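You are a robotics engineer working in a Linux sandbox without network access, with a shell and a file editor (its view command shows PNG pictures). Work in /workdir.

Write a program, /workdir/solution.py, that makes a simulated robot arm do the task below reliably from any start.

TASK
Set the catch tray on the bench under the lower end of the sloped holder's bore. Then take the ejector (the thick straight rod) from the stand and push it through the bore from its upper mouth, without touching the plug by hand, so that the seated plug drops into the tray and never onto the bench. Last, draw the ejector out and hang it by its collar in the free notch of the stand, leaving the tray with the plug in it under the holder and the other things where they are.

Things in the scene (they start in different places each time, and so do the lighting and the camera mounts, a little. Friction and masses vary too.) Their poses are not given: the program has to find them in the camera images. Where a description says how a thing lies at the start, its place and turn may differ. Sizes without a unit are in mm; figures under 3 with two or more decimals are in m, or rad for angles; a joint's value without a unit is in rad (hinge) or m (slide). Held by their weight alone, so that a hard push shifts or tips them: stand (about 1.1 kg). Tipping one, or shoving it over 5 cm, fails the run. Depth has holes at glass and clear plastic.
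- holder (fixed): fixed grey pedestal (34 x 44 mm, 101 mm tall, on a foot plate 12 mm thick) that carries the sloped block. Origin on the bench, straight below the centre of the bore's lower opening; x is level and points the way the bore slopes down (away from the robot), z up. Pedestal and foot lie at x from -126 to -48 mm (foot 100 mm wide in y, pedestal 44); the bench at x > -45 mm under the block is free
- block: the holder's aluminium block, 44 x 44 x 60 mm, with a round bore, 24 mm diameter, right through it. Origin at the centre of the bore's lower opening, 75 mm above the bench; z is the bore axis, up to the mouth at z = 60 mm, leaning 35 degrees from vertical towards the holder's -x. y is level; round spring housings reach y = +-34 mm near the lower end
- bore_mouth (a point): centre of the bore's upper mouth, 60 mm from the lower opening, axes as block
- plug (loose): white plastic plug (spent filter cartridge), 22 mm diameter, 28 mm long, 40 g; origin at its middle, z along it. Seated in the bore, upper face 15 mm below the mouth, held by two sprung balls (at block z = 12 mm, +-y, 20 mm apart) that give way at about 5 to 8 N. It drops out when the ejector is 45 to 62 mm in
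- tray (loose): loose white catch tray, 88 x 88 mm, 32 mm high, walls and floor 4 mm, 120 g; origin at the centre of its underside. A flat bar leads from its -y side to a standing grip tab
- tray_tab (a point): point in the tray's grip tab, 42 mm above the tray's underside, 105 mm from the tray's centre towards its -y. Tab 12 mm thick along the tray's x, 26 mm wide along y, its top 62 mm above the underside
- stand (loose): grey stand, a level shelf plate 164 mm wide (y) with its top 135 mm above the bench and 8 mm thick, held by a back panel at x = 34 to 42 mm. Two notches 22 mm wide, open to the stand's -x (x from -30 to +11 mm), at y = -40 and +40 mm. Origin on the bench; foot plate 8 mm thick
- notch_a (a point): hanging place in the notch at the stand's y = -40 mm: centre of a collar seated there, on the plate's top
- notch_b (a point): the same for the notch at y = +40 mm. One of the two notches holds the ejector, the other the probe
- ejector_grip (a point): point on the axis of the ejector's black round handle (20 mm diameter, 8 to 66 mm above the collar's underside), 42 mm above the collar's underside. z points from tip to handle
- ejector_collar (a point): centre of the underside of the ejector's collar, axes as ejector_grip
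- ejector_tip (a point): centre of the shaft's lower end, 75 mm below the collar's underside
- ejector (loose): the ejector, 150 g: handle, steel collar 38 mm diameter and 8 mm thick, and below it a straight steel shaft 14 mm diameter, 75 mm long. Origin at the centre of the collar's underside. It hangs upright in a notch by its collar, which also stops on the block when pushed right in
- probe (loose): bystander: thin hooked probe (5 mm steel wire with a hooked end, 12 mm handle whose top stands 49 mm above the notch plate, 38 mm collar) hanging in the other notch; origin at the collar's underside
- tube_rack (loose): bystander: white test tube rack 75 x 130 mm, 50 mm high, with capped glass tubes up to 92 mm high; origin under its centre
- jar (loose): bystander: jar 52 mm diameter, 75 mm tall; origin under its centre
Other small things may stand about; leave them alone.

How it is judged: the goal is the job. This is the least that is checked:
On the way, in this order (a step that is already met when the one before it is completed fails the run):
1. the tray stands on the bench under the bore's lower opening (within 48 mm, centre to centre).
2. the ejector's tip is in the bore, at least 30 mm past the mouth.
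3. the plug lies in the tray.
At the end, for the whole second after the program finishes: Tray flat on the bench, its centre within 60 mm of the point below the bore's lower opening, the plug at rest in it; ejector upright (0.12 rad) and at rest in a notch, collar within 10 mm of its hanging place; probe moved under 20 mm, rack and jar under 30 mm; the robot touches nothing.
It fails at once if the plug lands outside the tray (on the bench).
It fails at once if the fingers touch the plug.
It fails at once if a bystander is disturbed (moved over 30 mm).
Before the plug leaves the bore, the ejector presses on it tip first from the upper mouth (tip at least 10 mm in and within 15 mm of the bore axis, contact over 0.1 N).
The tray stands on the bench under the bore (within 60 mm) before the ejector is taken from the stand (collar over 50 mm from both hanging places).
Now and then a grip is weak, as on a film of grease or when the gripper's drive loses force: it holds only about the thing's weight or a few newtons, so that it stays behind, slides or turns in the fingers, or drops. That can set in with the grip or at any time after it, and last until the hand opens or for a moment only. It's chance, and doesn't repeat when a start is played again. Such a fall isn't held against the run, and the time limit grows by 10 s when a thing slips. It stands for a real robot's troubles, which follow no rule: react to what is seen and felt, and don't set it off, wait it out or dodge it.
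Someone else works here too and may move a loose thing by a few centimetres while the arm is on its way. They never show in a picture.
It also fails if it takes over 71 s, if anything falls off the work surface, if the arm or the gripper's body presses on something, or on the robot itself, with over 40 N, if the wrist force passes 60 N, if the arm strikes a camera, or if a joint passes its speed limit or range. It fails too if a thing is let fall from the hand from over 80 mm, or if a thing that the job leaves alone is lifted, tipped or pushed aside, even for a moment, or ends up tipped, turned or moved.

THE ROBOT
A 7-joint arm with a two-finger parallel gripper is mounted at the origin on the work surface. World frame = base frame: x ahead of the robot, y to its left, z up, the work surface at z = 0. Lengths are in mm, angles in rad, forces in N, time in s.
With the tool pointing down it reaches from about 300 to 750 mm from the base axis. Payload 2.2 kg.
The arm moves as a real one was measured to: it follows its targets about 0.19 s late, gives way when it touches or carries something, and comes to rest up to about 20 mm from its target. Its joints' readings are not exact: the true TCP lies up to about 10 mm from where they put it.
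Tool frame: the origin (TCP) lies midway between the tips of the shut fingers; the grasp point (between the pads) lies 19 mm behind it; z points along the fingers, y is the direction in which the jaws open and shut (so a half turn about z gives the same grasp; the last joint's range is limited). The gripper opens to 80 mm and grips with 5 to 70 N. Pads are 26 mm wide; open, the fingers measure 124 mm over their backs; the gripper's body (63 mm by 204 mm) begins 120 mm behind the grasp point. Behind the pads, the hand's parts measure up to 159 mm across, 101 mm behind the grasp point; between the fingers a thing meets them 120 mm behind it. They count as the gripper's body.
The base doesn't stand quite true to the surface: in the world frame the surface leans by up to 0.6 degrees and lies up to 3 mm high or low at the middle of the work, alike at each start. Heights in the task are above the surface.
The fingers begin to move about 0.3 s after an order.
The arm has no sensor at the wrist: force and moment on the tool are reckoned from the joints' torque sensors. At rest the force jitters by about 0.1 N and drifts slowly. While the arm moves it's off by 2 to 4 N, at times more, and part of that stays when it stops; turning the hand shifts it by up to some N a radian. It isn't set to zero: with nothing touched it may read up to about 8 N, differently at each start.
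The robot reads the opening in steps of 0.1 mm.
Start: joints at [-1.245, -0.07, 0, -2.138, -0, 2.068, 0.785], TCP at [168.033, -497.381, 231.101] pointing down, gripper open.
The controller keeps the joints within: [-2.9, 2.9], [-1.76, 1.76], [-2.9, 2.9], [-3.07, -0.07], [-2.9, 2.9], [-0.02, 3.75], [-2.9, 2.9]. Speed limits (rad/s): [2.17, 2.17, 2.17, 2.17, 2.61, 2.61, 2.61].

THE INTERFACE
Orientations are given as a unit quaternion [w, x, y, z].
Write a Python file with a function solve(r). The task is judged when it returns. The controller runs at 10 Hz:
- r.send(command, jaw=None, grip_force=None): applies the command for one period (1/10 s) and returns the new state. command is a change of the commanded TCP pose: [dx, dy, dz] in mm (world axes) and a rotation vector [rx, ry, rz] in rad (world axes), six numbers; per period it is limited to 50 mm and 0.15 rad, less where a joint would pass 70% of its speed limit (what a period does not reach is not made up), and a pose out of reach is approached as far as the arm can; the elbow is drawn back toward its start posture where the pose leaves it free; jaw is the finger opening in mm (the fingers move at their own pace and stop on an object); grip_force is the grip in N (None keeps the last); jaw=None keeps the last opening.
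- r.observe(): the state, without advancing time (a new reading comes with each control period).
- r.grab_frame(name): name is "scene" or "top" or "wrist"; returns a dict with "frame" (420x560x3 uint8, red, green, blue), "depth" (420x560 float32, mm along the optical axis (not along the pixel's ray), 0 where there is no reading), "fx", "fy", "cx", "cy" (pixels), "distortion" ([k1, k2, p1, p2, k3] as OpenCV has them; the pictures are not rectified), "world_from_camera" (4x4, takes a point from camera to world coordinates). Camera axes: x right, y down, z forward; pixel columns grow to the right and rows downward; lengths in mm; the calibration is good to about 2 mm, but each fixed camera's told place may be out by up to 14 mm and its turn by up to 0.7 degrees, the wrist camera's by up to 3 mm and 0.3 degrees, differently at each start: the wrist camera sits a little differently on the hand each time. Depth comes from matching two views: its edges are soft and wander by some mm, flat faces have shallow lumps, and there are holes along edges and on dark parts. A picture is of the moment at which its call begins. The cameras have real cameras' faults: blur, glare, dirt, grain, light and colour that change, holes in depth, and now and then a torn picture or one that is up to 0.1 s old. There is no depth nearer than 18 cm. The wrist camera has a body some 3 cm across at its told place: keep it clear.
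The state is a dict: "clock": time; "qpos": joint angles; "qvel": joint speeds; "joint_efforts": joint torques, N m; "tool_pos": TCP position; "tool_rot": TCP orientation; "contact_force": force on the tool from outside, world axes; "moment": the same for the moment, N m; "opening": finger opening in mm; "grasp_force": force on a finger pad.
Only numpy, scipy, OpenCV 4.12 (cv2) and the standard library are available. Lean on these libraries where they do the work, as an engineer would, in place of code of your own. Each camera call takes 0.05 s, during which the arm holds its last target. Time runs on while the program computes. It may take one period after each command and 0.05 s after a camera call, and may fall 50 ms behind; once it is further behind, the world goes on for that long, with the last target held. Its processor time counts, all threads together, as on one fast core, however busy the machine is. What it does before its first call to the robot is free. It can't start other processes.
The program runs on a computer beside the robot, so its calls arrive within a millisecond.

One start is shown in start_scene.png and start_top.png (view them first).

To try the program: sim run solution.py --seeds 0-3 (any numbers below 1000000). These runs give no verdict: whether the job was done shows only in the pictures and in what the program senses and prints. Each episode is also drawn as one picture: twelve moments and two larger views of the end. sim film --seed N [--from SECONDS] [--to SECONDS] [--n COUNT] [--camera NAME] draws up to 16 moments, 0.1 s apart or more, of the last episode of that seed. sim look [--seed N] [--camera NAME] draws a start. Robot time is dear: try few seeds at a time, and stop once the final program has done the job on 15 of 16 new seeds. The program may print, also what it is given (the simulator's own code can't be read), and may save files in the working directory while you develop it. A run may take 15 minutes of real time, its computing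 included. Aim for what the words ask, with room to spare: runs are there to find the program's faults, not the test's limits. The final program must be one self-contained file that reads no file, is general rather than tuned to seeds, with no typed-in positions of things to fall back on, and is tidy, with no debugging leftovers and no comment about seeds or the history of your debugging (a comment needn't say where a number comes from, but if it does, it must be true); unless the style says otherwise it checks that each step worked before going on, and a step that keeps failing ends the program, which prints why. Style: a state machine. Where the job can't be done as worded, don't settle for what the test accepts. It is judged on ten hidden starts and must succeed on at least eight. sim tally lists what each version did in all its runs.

View /workdir/start_scene.png

View /workdir/start_top.png

```bash
cd /workdir; ls -la; sim --help; nproc; python3 -V; python3 -c "import matplotlib"
```

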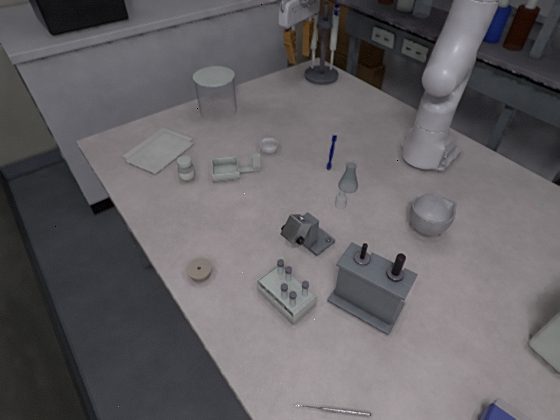

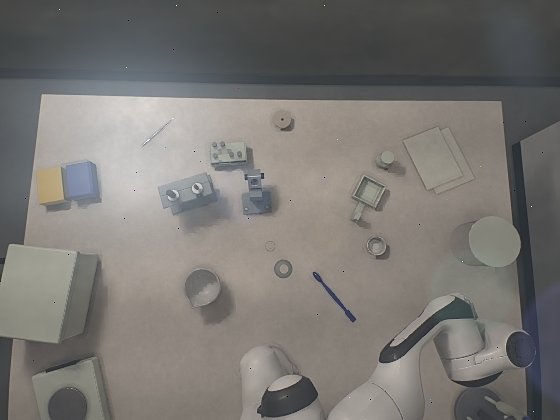

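```text
total 532
drwxr-xr-x  3 agent agent   4096 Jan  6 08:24 .
drwxr-xr-x 23 root  root    4096 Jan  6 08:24 ..
drwxr-xr-x  2 agent agent   4096 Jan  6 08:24 pics
-rw-r--r--  1 agent agent 298092 Jan  1  1970 start_scene.png
-rw-r--r--  1 agent agent 231481 Jan  1  1970 start_top.png
usage: sim [-h] {run,look,film,tally} ...

positional arguments:
  {run,look,film,tally}

options:
  -h, --help            show this help message and exit
4
Python 3.13.15
Traceback (most recent call last):
  File "<string>", line 1, in <module>
    import matplotlib
ModuleNotFoundError: No module named 'matplotlib'
```

```bash
cd /workdir; sim run --help; sim look --help; sim film --help; mkdir -p data; cat > cap.py <<'E'
import numpy as np, pickle, time, os
def solve(r):
    d={'s':r.observe()}
    for n in ('scene','top','wrist'):
        d[n]=[r.grab_frame(n) for _ in range(3)]
    k=len(os.listdir('/workdir/data'))
    pickle.dump(d,open(f'/workdir/data/c{k}_{int(time.time()*1000)%100000}.pkl','wb'))
    print(d['s'])
    for n in ('scene','top','wrist'):
        f=d[n][0]; print(n,{k:v for k,v in f.items() if k not in('frame','depth')})
E
sim run cap.py --seeds 0-0; ls data pics
```

```text
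usage: sim run [-h] [--seeds SEEDS] [--film] program

positional arguments:
  program

options:
  -h, --help     show this help message and exit
  --seeds SEEDS
  --film
usage: sim look [-h] [--seed SEED] [--camera CAMERA]

options:
  -h, --help       show this help message and exit
  --seed SEED
  --camera CAMERA
usage: sim film [-h] [--seed SEED] [--from START] [--to STOP] [--n N]
                [--camera CAMERA]

options:
  -h, --help       show this help message and exit
  --seed SEED
  --from START
  --to STOP
  --n N
  --camera CAMERA
seed 0: ran (1.75 s)
  peaks (forces smoothed over 0.04 s; joint_speed as a share of its limit): {'wrist_N': 0.08, 'joint_speed': 0.0}
  printed:
    {'clock': 0.0, 'qpos': array([-1.24500439e+00, -7.09337660e-02,  3.11930874e-05, -2.14259760e+00,
            1.02215191e-08,  2.06771268e+00,  7.85008233e-01]), 'qvel': array([-1.23434666e-03, -8.23497869e-04, -9.63421887e-04, -8.36552137e-05,
            5.79722842e-04,  1.64753690e-03,  9.59913103e-05]), 'joint_efforts': array([ -1.3701771 , -29.55774247,  -1.42050478,  24.67737312,
             0.21169363,   3.00415277,   0.17829109]), 'tool_pos': array([ 167.44100311, -495.58695327,  229.38174983]), 'tool_rot': array([-0.00115097,  0.81242713, -0.58305939, -0.00160567]), 'contact_force': array([ 1.93087696,  1.5783864 , -2.50774678]), 'moment': array([ 0.25773351, -0.21110981,  0.06496535]), 'grasp_force': 0.0, 'opening': 80.478}
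    scene {'fx': 377.475, 'fy': 377.06666666666666, 'cx': 287.94083333333333, 'cy': 210.02499999999998, 'distortion': array([-5.457e-02,  6.415e-02,  2.800e-04, -1.000e-05, -2.073e-02]), 'world_from_camera': array([[-7.92317248e-01,  4.38077806e-01, -4.24642454e-01,
             1.02717009e+03],
           [ 6.10091149e-01,  5.74263131e-01, -5.45903513e-01,
             5.66962773e+02],
           [ 4.70829169e-03, -6.91599372e-01, -7.22265976e-01,
             8.57074756e+02],
           [ 0.00000000e+00,  0.00000000e+00,  0.00000000e+00,
             1.00000000e+00]])}
    top {'fx': 426.3875, 'fy': 426.3875, 'cx': 272.7625, 'cy': 183.51250000000002, 'distortion': array([ 0.16, -0.22,  0.  ,  0.  ,  0.  ]), 'world_from_camera': array([[-2.84541260e-02, -9.78879202e-01,  2.02449672e-01,
             3.31082159e+02],
           [-9.99581604e-01,  2.68116390e-02, -1.08514134e-02,
             6.84540410e+00],
           [ 5.19421541e-03, -2.02673736e-01, -9.79232545e-01,
             1.50061888e+03],
           [ 0.00000000e+00,  0.00000000e+00,  0.00000000e+00,
             1.00000000e+00]])}
    wrist {'fx': 338.4325, 'fy': 338.0125, 'cx': 282.92125000000004, 'cy': 212.86875, 'distortion': array([-0.05493,  0.06503,  0.00039,  0.0004 , -0.02088]), 'world_from_camera': array([[-9.47355062e-01, -3.08796027e-01, -8.46368725e-02,
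             1.75948152e+02],
           [-3.20184925e-01,  9.13673115e-01,  2.50365838e-01,
            -5.75778500e+02],
           [ 1.84588675e-05,  2.64284794e-01, -9.64444683e-01,
             4.14395174e+02],
           [ 0.00000000e+00,  0.00000000e+00,  0.00000000e+00,
             1.00000000e+00]])}
1 run
data:
c0_95767.pkl

pics:
```

```bash
cd /workdir; sim run cap.py --seeds 1-7 | grep seed; ls data pics; cat > v.py <<'E'
import pickle,glob,cv2,numpy as np
from scipy.spatial.transform import Rotation as R
fs=sorted(glob.glob('data/c*.pkl'))
for n in ('top','scene'):
    ims=[pickle.load(open(f,'rb'))[n][0]['frame'][...,::-1] for f in fs]
    cv2.imwrite(f'pics/all_{n}.png',np.vstack([np.hstack(ims[i:i+3]+[ims[0]*0]*(3-len(ims[i:i+3]))) for i in range(0,len(ims),3)]))
for f in fs:
    d=pickle.load(open(f,'rb'));s=d['s']
    T=np.eye(4);T[:3,:3]=R.from_quat(s['tool_rot'],scalar_first=True).as_matrix();T[:3,3]=s['tool_pos']
    print(f,np.round(np.linalg.inv(T)@d['wrist'][0]['world_from_camera'],3)[:3].tolist(), d['top'][0]['world_from_camera'][:3,3], d['scene'][0]['world_from_camera'][:3,3])
cv2.imwrite('pics/w.png',d['wrist'][0]['frame'][...,::-1])
E
python3 v.py
```

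```text
seed 1: ran (1.75 s)
seed 2: ran (1.75 s)
seed 3: ran (1.75 s)
seed 4: ran (1.75 s)
seed 5: ran (1.75 s)
seed 6: ran (1.75 s)
seed 7: ran (1.75 s)
data:
c0_95767.pkl
c1_11493.pkl
c2_11546.pkl
c3_11609.pkl
c4_11839.pkl
c5_17514.pkl
c6_17515.pkl
c7_17887.pkl

pics:
data/c0_95767.pkl [[0.0, -0.965, -0.26, 77.964], [1.0, 0.0, 0.0, 17.609], [-0.0, -0.26, 0.965, -185.323]] [ 331.08215881    6.8454041  1500.61888363] [1027.17008856  566.96277327  857.07475625]
data/c1_11493.pkl [[0.0, -0.965, -0.26, 77.962], [1.0, 0.0, 0.0, 17.607], [-0.0, -0.26, 0.965, -185.326]] [ 334.07983836   17.49631456 1528.72620576] [1045.84499647  565.76653142  836.87029096]
data/c2_11546.pkl [[0.0, -0.965, -0.26, 77.962], [1.0, 0.0, 0.0, 17.612], [-0.0, -0.26, 0.965, -185.325]] [ 306.916128      6.73518127 1513.43056234] [1041.62417622  588.38843874  843.591403  ]
data/c3_11609.pkl [[0.0, -0.965, -0.26, 77.963], [1.0, 0.0, 0.0, 17.608], [-0.0, -0.26, 0.965, -185.328]] [ 302.71539894   20.24323754 1515.72562803] [1034.05909664  545.26786204  812.80685017]
data/c4_11839.pkl [[0.0, -0.965, -0.26, 77.959], [1.0, 0.0, 0.0, 17.612], [-0.0, -0.26, 0.965, -185.326]] [ 320.91470645   33.02070133 1531.53212021] [1043.43395101  580.76439417  833.96052693]
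data/c5_17514.pkl [[0.0, -0.965, -0.26, 77.963], [1.0, 0.0, 0.0, 17.605], [-0.0, -0.26, 0.965, -185.323]] [ 341.99178858    4.8964452  1512.72330935] [1031.03746116  566.10535881  848.97428819]
data/c6_17515.pkl [[0.0, -0.965, -0.26, 77.963], [1.0, 0.0, 0.0, 17.609], [-0.0, -0.26, 0.965, -185.329]] [ 318.69691467   28.78397601 1504.34794994] [1037.50856012  558.96721111  841.24553858]
data/c7_17887.pkl [[0.0, -0.965, -0.26, 77.966], [1.0, 0.0, 0.0, 17.606], [-0.0, -0.26, 0.965, -185.335]] [ 299.87652255    7.0369131  1500.6484751 ] [1017.57465861  557.76710313  814.18609105]
```

View /workdir/pics/all_top.png

View /workdir/pics/all_scene.png

View /workdir/pics/w.png

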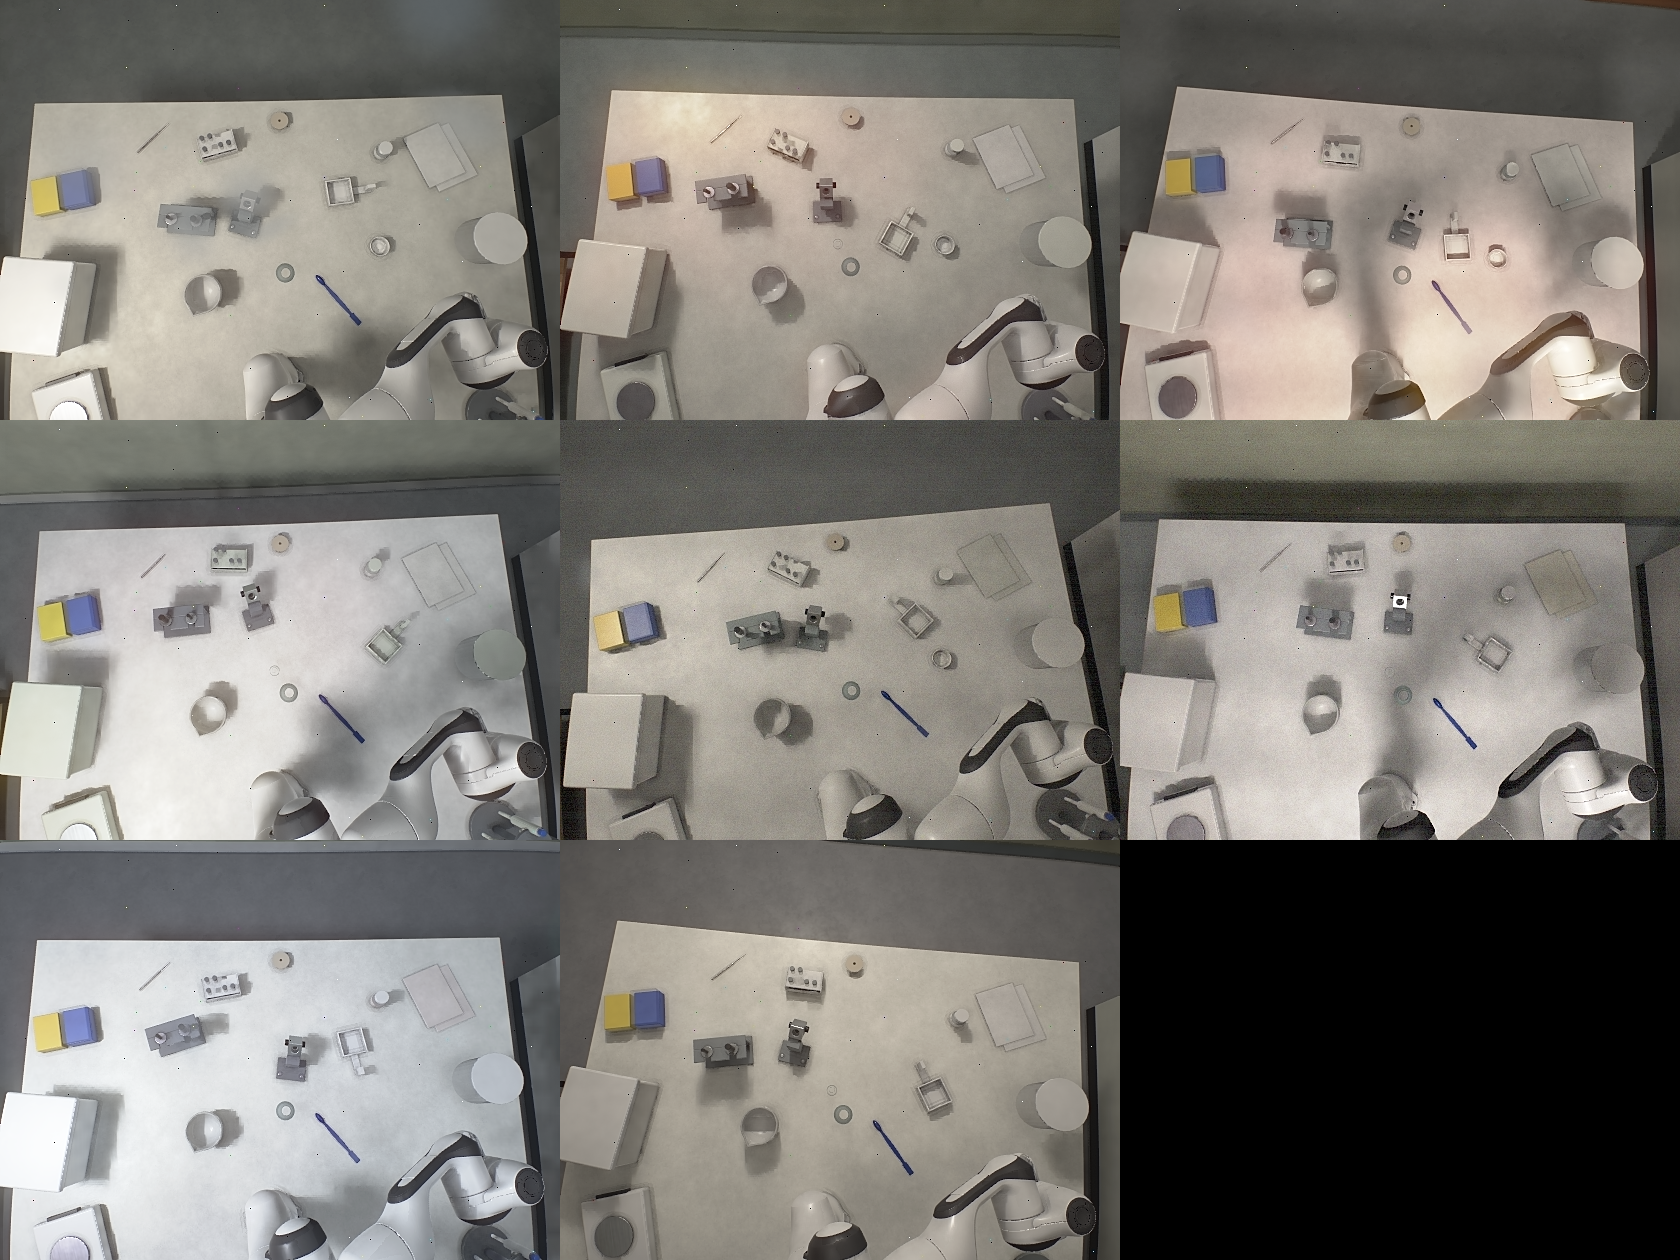

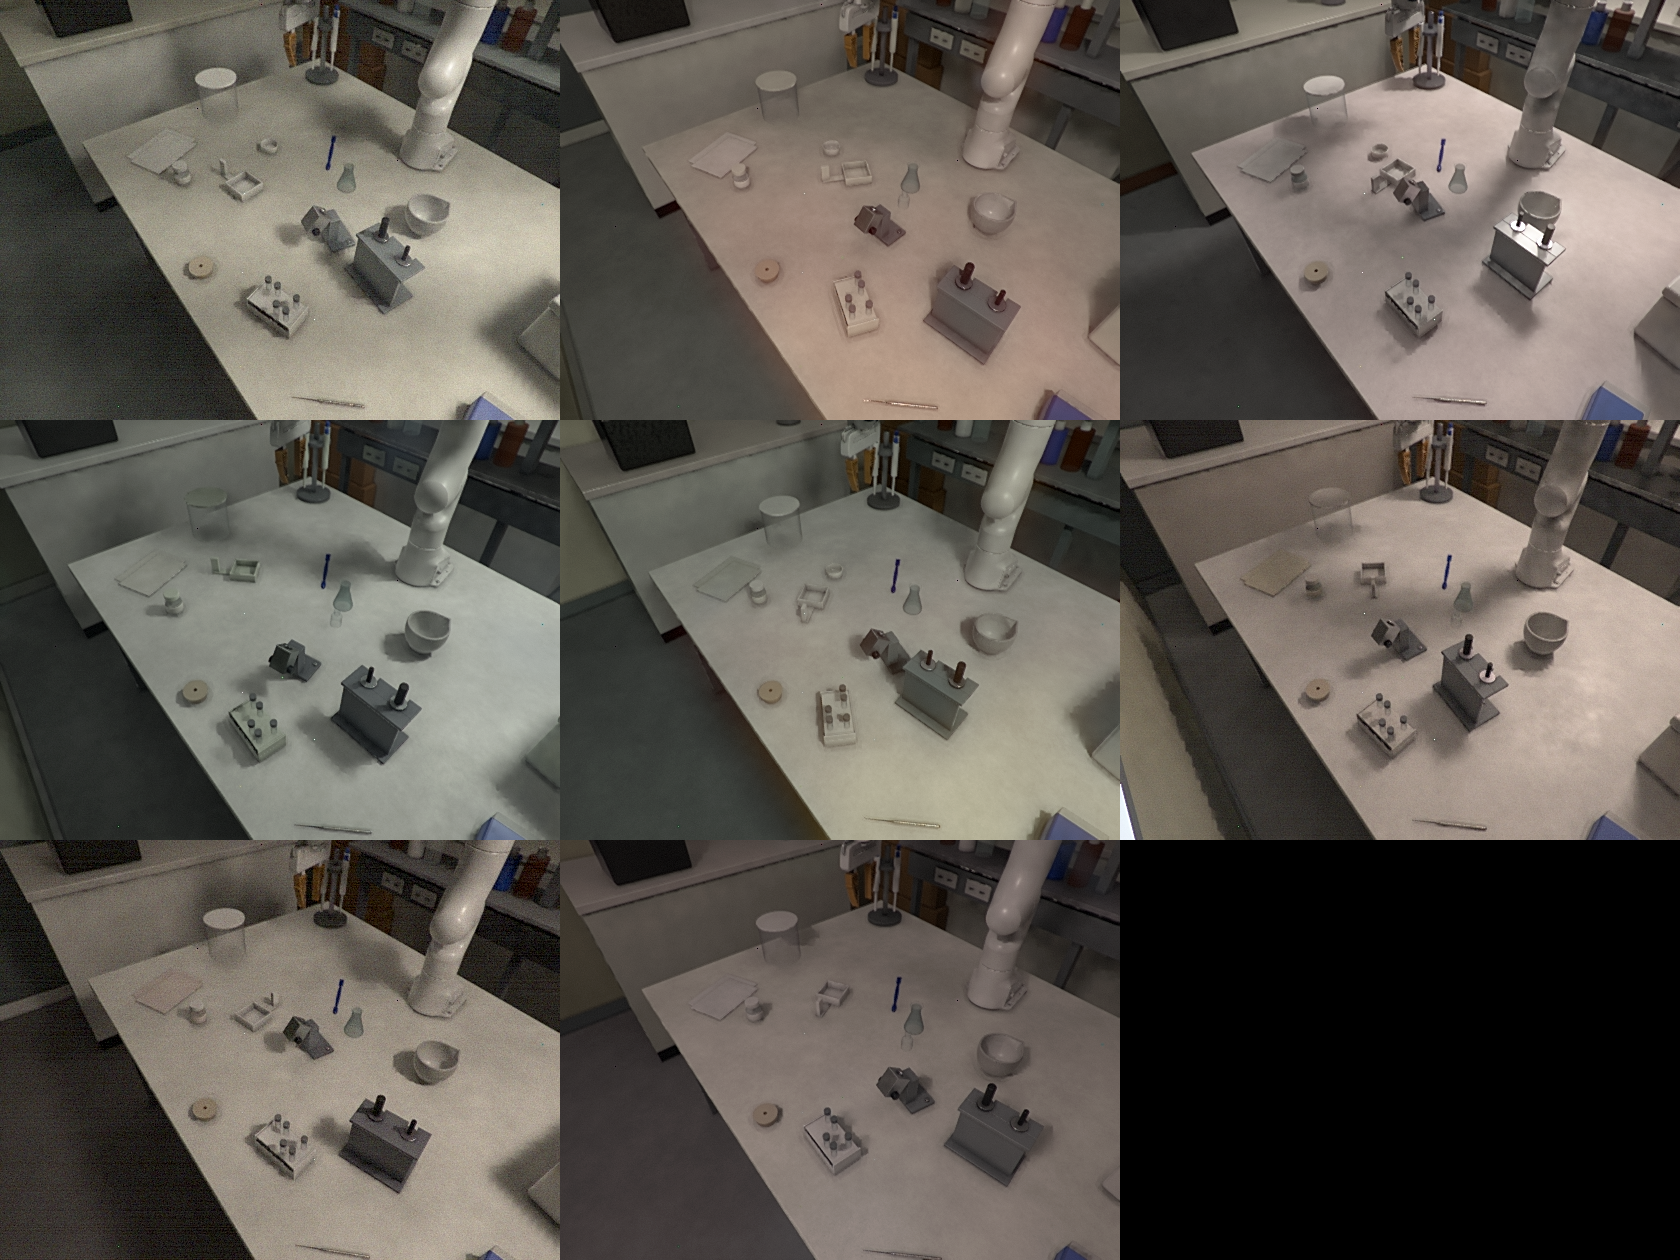

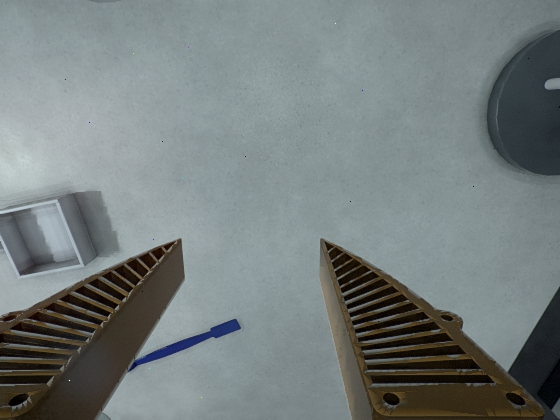

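```bash
cd /workdir; cat > u.py <<'E'
import pickle,glob,cv2,numpy as np
from scipy.spatial.transform import Rotation as R
def K(f): return np.array([[f['fx'],0,f['cx']],[0,f['fy'],f['cy']],[0,0,1.]])
def cloud(f):
    u,v=np.meshgrid(np.arange(560.),np.arange(420.))
    n=cv2.undistortPoints(np.stack([u,v],-1).reshape(-1,1,2),K(f),f['distortion']).reshape(420,560,2)
    P=np.dstack([n,np.ones((420,560))])*f['depth'][...,None]
    T=f['world_from_camera']; W=P@T[:3,:3].T+T[:3,3]; W[f['depth']<=0]=np.nan
    return W
def hm(W,x0=200,x1=850,y0=-450,y1=450,res=2,zmax=200):
    P=W.reshape(-1,3);P=P[np.isfinite(P[:,0])];P=P[P[:,2]<300]
    i=((x1-P[:,0])/res).astype(int);j=((y1-P[:,1])/res).astype(int)
    H=np.full((int((x1-x0)/res),int((y1-y0)/res)),-99.)
    m=(i>=0)&(i<H.shape[0])&(j>=0)&(j<H.shape[1])
    np.maximum.at(H,(i[m],j[m]),P[m,2]);return H
def col(H,lo=-20,hi=200):
    c=cv2.applyColorMap(np.clip((np.nan_to_num(H,nan=-99)-lo)/(hi-lo)*255,0,255).astype(np.uint8),cv2.COLORMAP_TURBO);c[~(H>-98)]=0;return c
E
python3 -c "
from u import *
o=[]
for f in sorted(glob.glob('data/c*.pkl'))[:3]:
    d=pickle.load(open(f,'rb'))
    a=cv2.resize(col(cloud(d['top'][0])[100:310,130:430,2]),None,fx=3,fy=3,interpolation=0)
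    b=cv2.resize(col(cloud(d['scene'][0])[140:350,170:470,2]),None,fx=3,fy=3,interpolation=0)
    o.append(np.hstack([a,b]))
cv2.imwrite('pics/h.png',np.vstack(o))
cv2.imwrite('pics/w.png',cv2.resize(col(cloud(d['wrist'][0])[...,2],-10,50),None,fx=2,fy=2))
"
```

View /workdir/pics/h.png

View /workdir/pics/w.png

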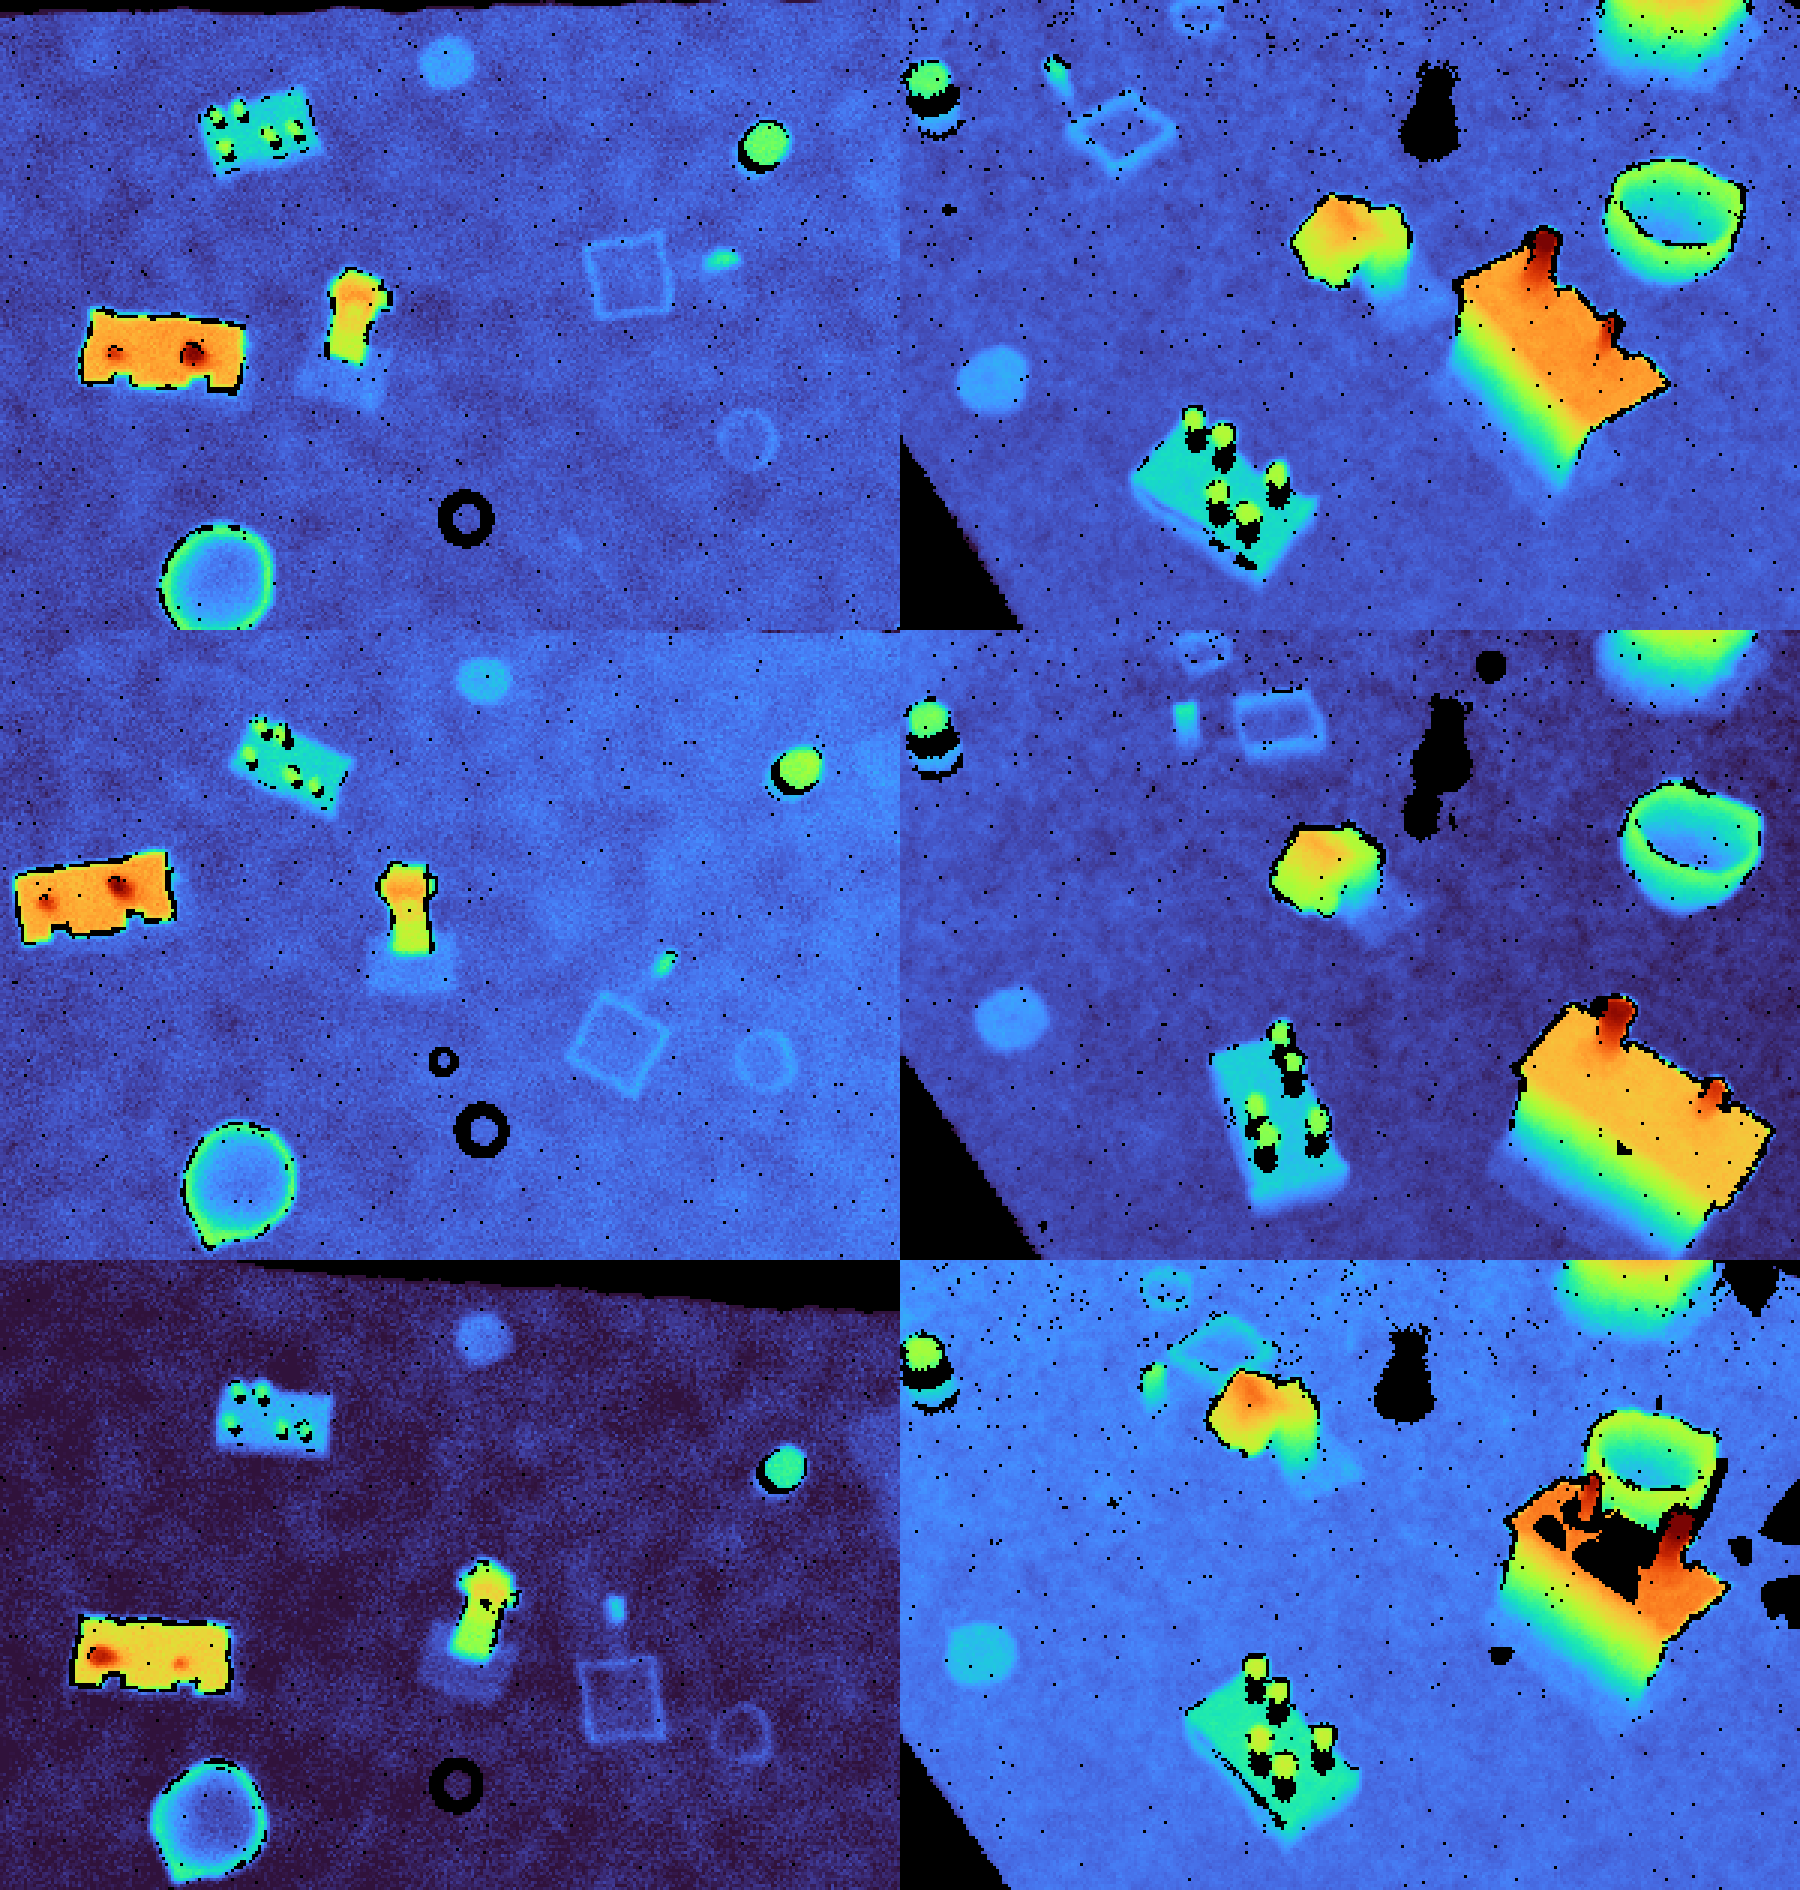

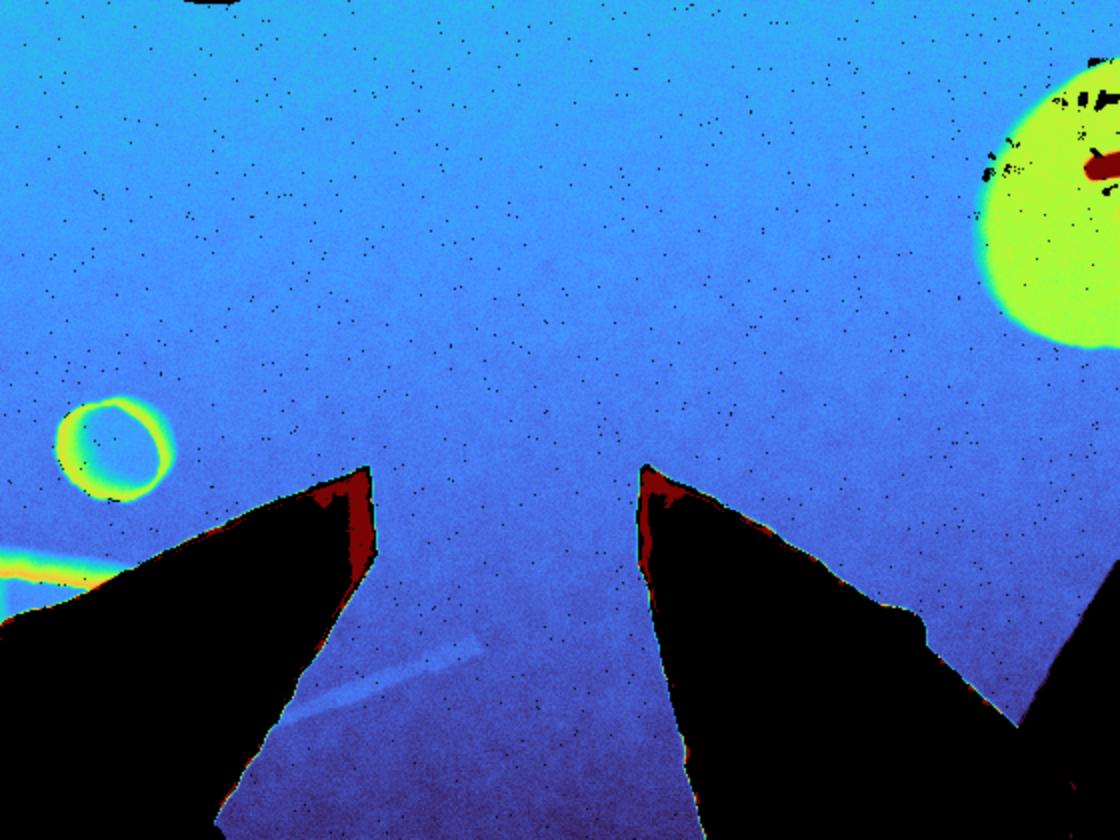

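```bash
cd /workdir; cat > coarse.py <<'E'
import numpy as np, cv2, time
from scipy import ndimage
from u import cloud
X0,X1,Y0,Y1,RES=200,850,-480,480,4.0
def level(W):
    P=W[::4,::4].reshape(-1,3);P=P[np.isfinite(P[:,0])]
    P=P[(P[:,0]>X0)&(P[:,0]<X1)&(abs(P[:,1])<Y1)&(abs(P[:,2])<40)]
    A=np.c_[P[:,:2],np.ones(len(P))];c=np.array([0,0,np.median(P[:,2])])
    for t in (15,8,5,4):
        m=abs(P[:,2]-A@c)<t;c=np.linalg.lstsq(A[m],P[m,2],rcond=None)[0]
    return c
def hmap(W):
    c=level(W);P=W.reshape(-1,3);P=P[np.isfinite(P[:,0])]
    h=P[:,2]-P[:,:2]@c[:2]-c[2]
    sh=(int((X1-X0)/RES),int((Y1-Y0)/RES))
    i=np.floor((P[:,0]-X0)/RES).astype(int);j=np.floor((P[:,1]-Y0)/RES).astype(int)
    m=(i>=0)&(i<sh[0])&(j>=0)&(j<sh[1])&(h>-30)
    H=np.full(sh,-99.,np.float32);np.maximum.at(H,(i[m],j[m]),h[m]);return H
def box(x,y,x0,x1,y0,y1): return (x>=x0)&(x<=x1)&(y>=y0)&(y<=y1)
def tray(x,y):
    m=np.maximum(abs(x),abs(y));h=np.where((m<=46)&(m>=38),20.,0);h[box(x,y,-6,6,-118,-92)]=55
    return h,(m<56)|box(x,y,-18,18,-128,0)
def holder(x,y):
    h=np.zeros_like(x);h[box(x,y,-126,-48,-50,50)]=12;h[box(x,y,-96,-50,-22,22)]=101;h[box(x,y,-52,10,-22,22)]=122
    return h,box(x,y,-130,35,-50,50)
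def stand(x,y):
    return np.where(box(x,y,-30,42,-82,82),135.,0),box(x,y,-48,60,-98,98)
def match(H,fn,n,yaws):
    V=(H>-50).astype(np.float32);Hc=np.clip(H,0,140)*V
    g=np.arange(-n,n+1)*RES;gx,gy=np.meshgrid(g,g,indexing='ij');best=(1e9,)
    for a in yaws:
        c,s=np.cos(a),np.sin(a);h,w=fn(c*gx+s*gy,-s*gx+c*gy);h=h.astype(np.float32);w=w.astype(np.float32)
        f=lambda I,k:cv2.filter2D(I,-1,k,borderType=cv2.BORDER_CONSTANT)
        hh=(h*h*w).sum()
        e=(f(Hc*Hc,w)-2*f(Hc,h*w)+hh)/hh
        i,j=np.unravel_index(e.argmin(),e.shape)
        if e[i,j]<best[0]:best=(e[i,j],X0+(i+.5)*RES,Y0+(j+.5)*RES,a)
    return np.array(best)
def find(f):
    H=hmap(cloud(f))
    return H,match(H,tray,33,np.arange(-np.pi,np.pi,.13)),match(H,holder,36,np.arange(-1,1,.1)),match(H,stand,30,np.arange(-1,1,.1))
if __name__=='__main__':
    import glob,pickle
    np.set_printoptions(precision=2,suppress=True)
    for f in sorted(glob.glob('data/c*.pkl')):
        d=pickle.load(open(f,'rb'));t=time.process_time();H,*o=find(d['top'][0]);print(*o,time.process_time()-t)
E
python3 coarse.py
cat > explore.py <<'E'
import sys;sys.path.insert(0,'/workdir')
import numpy as np,pickle,time
from scipy.spatial.transform import Rotation as R
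from coarse import find
def down(yaw,tilt=0): return R.from_euler('z',yaw)*R.from_euler('y',-tilt)*R.from_euler('x',np.pi)
def solve(r):
    s=r.observe();log=[];fr={}
    fr['top']=r.grab_frame('top');H,t,h,st=find(fr['top']);print(t,h,st)
    cp=s['tool_pos'].copy();cr=R.from_quat(s['tool_rot'],scalar_first=True)
    def go(p,q,name,hold=12):
        nonlocal cp,cr
        d=np.array(p)-cp;w=(q*cr.inv()).as_rotvec()
        n=int(max(4,np.ceil(1.5*max(np.linalg.norm(d)/35,np.linalg.norm(w)/.11))))
        u=np.linspace(0,1,n+1);u=np.diff(u*u*(3-2*u))
        for k in list(u)+[0]*hold:
            s=r.send(np.r_[d*k,w*k]);cp=cp+d*k;cr=R.from_rotvec(w*k)*cr;log.append((cp,cr.as_quat(),s))
        m=R.from_quat(s['tool_rot'],scalar_first=True)
        print(name,s['clock'],n,np.round(s['tool_pos']-cp,1),np.round((m*cr.inv()).as_rotvec(),3),np.round(s['qpos'],2),np.round(s['contact_force'],1))
        if name: fr[name]=(s,r.grab_frame('wrist'),r.grab_frame('wrist'))
    def at(o,x,y,z): return [o[1]+np.cos(o[3])*x-np.sin(o[3])*y,o[2]+np.sin(o[3])*x+np.cos(o[3])*y,z]
    go(np.array(at(t,0,-50,160))-[40,0,0],down(0),'tray')
    go(at(h,-60,0,230),down(h[3]),'holder')
    go(at(st,-30,0,270),down(st[3]),'stand')
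    a=np.radians(35)
    go(at(h,-34-120*np.sin(a),0,124+120*np.cos(a)),down(h[3],a),'bore')
    p=cp.copy()
    for k in range(3):
        for j in range(8):
            e=np.zeros(3);e[k]=2
            go(cp+e,cr,'',hold=0)
    pickle.dump((fr,log),open(f'/workdir/data/e{int(h[1])}_{int(h[2])}.pkl','wb'))
E
sim run explore.py --seeds 0-0
```

```text
[   0.68  598.   -242.      0.11] [  0.26 586.    70.    -0.2 ] [  0.18 510.   282.    -0.1 ] 0.4031178699999999
[   0.65  426.   -210.      1.02] [  0.22 606.    42.     0.2 ] [  0.24 558.   382.     0.2 ] 0.29921043
[   0.69  634.   -194.     -1.45] [  0.22 550.   -58.    -0.2 ] [  0.19 422.   306.    -0.  ] 0.2925178100000001
[   0.7   458.   -362.      0.76] [  0.27 670.   102.     0.3 ] [  0.26 562.   334.     0.1 ] 0.29046638
[   0.72  742.   -198.     -1.32] [  0.2 614.   54.   -0.3] [  0.23 562.   266.     0.1 ] 0.2948162990000003
[   0.68  462.   -366.      2.58] [  0.24 666.   -34.    -0.  ] [  0.18 554.   218.    -0.1 ] 0.2979505899999997
[   0.69  366.   -366.      2.19] [  0.2 558.  -82.   -0.2] [  0.23 574.   322.     0.3 ] 0.2925558100000001
[   0.71  618.   -270.     -1.32] [  0.23 614.   130.    -0.1 ] [  0.2 490.  370.    0.2] 0.30368777000000025
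seed 0: ran (22.08 s, 0.33 s of it while the program computed)
  peaks (forces smoothed over 0.04 s; joint_speed as a share of its limit): {'wrist_N': 1.82, 'joint_speed': 0.61}
  printed:
    [ 6.88107967e-01  5.98000000e+02 -2.42000000e+02  1.08407346e-01] [ 2.26226076e-01  5.86000000e+02  6.60000000e+01 -3.00000000e-01] [ 1.55817673e-01  5.06000000e+02  2.82000000e+02 -1.00000000e-01]
    tray 3.5833 20 [-1.9 -1.5 -3.4] [-0.013 -0.006 -0.01 ] [-0.66  0.32  0.2  -1.84 -0.08  2.16  0.37] [-5.   0.8 -3.1]
    holder 6.5833 17 [ 5.  -4.3 -5.4] [-0.011 -0.011  0.013] [-0.08 -0.03  0.23 -2.11 -0.01  2.09  1.23] [-2.4  1.4 -4.4]
    stand 8.8833 10 [-0.1 -4.4 -4. ] [-0.    -0.015  0.005] [ 0.31 -0.02  0.23 -2.   -0.    1.98  1.42] [-4.1 -0.  -2.6]
    bore 11.0833 9 [-2.7 -2.3 -7. ] [-0.006  0.028 -0.001] [ 0.06 -0.45  0.22 -2.75 -0.61  2.74  1.88] [-1.8  0.2 -5.5]
     11.5833 4 [-4.2 -2.7 -6.8] [-0.007  0.027 -0.001] [ 0.05 -0.45  0.23 -2.75 -0.61  2.74  1.88] [-2.2  0.6 -6.1]
     11.9833 4 [-5.5 -3.3 -6.5] [-0.007  0.025 -0.002] [ 0.05 -0.45  0.23 -2.75 -0.61  2.75  1.88] [-1.2  0.4 -6.3]
     12.3833 4 [-6.9 -3.9 -6.2] [-0.007  0.023 -0.003] [ 0.04 -0.45  0.24 -2.75 -0.61  2.75  1.88] [-2.5  1.  -5.8]
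     12.7833 4 [-8.3 -4.5 -5.9] [-0.007  0.021 -0.004] [ 0.04 -0.45  0.24 -2.75 -0.61  2.75  1.88] [-1.1  1.9 -6. ]
     13.1833 4 [-9.3 -5.  -5. ] [-0.008  0.019 -0.005] [ 0.03 -0.45  0.24 -2.75 -0.61  2.75  1.88] [-1.4  1.  -5.4]
     13.5833 4 [-9.9 -5.3 -4.2] [-0.008  0.017 -0.006] [ 0.03 -0.45  0.25 -2.75 -0.61  2.75  1.88] [-3.3  0.2 -5.7]
     13.9833 4 [-10.   -5.2  -4.3] [-0.007  0.018 -0.007] [ 0.02 -0.44  0.25 -2.74 -0.61  2.75  1.88] [-3.8  0.9 -5.2]
     14.3833 4 [-10.1  -5.   -4.4] [-0.006  0.018 -0.007] [ 0.02 -0.43  0.25 -2.74 -0.61  2.76  1.88] [-3.7  0.5 -5.3]
     14.7833 4 [-8.9 -5.9 -4.5] [-0.006  0.018 -0.006] [ 0.02 -0.43  0.26 -2.73 -0.61  2.76  1.88] [-2.9  0.2 -6.4]
     15.1833 4 [-8.6 -5.9 -4.3] [-0.007  0.018 -0.002] [ 0.02 -0.43  0.26 -2.73 -0.61  2.76  1.88] [-3.4 -0.7 -5.3]
     15.5833 4 [-8.4 -5.9 -4.3] [-0.007  0.017 -0.   ] [ 0.02 -0.43  0.26 -2.73 -0.61  2.76  1.88] [-2.5 -1.7 -6.2]
     15.9833 4 [-8.1 -5.8 -4.3] [-0.006  0.017  0.   ] [ 0.02 -0.42  0.27 -2.73 -0.61  2.76  1.89] [-2.   1.2 -6.5]
     16.3833 4 [-7.9 -5.9 -4.2] [-0.005  0.016  0.   ] [ 0.02 -0.42  0.27 -2.73 -0.61  2.76  1.89] [-3.4  0.4 -5.6]
     16.7833 4 [-7.6 -6.  -4.2] [-0.003  0.015  0.   ] [ 0.02 -0.42  0.28 -2.72 -0.61  2.76  1.9 ] [-2.5  0.6 -7.3]
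     17.1833 4 [-7.3 -6.1 -4.2] [-0.002  0.014  0.   ] [ 0.02 -0.42  0.28 -2.72 -0.61  2.76  1.9 ] [-2.1  0.  -6.2]
     17.5833 4 [-6.8 -6.4 -4.2] [-0.001  0.013  0.001] [ 0.02 -0.42  0.28 -2.72 -0.61  2.76  1.91] [-3.  -2.1 -7.9]
     17.9833 4 [-6.1 -5.5 -5.4] [-0.001  0.011  0.001] [ 0.02 -0.41  0.28 -2.72 -0.61  2.76  1.91] [-3.  -0.9 -6.8]
     18.3833 4 [-5.  -5.  -5.9] [0.    0.009 0.001] [ 0.02 -0.41  0.28 -2.71 -0.61  2.76  1.91] [-2.1 -1.  -6.5]
     18.7833 4 [-3.9 -4.5 -6.4] [0.001 0.006 0.002] [ 0.02 -0.41  0.28 -2.71 -0.61  2.76  1.91] [-2.5 -0.  -6.4]
     19.1833 4 [-3.  -3.2 -7. ] [0.001 0.004 0.004] [ 0.02 -0.41  0.28 -2.71 -0.61  2.76  1.91] [-2.  -0.3 -6.8]
     19.5833 4 [-2.2 -1.9 -7.5] [0.002 0.001 0.006] [ 0.02 -0.41  0.28 -2.71 -0.61  2.76  1.91] [-0.9  1.1 -6.3]
     19.9833 4 [-1.5 -1.4 -8.1] [0.002 0.    0.005] [ 0.02 -0.41  0.28 -2.7  -0.61  2.75  1.91] [-1.8  0.8 -4.9]
     20.3833 4 [-0.9 -1.3 -8.7] [0.002 0.    0.004] [ 0.03 -0.41  0.28 -2.7  -0.61  2.75  1.91] [-1.9  0.2 -5.8]
     20.7833 4 [-0.3 -1.1 -9.3] [ 0.002 -0.     0.003] [ 0.03 -0.41  0.27 -2.7  -0.61  2.74  1.91] [-1.  1. -6.]
seed 0 drawn, picture: /workdir/pics/film_9_0.png
1 run
```

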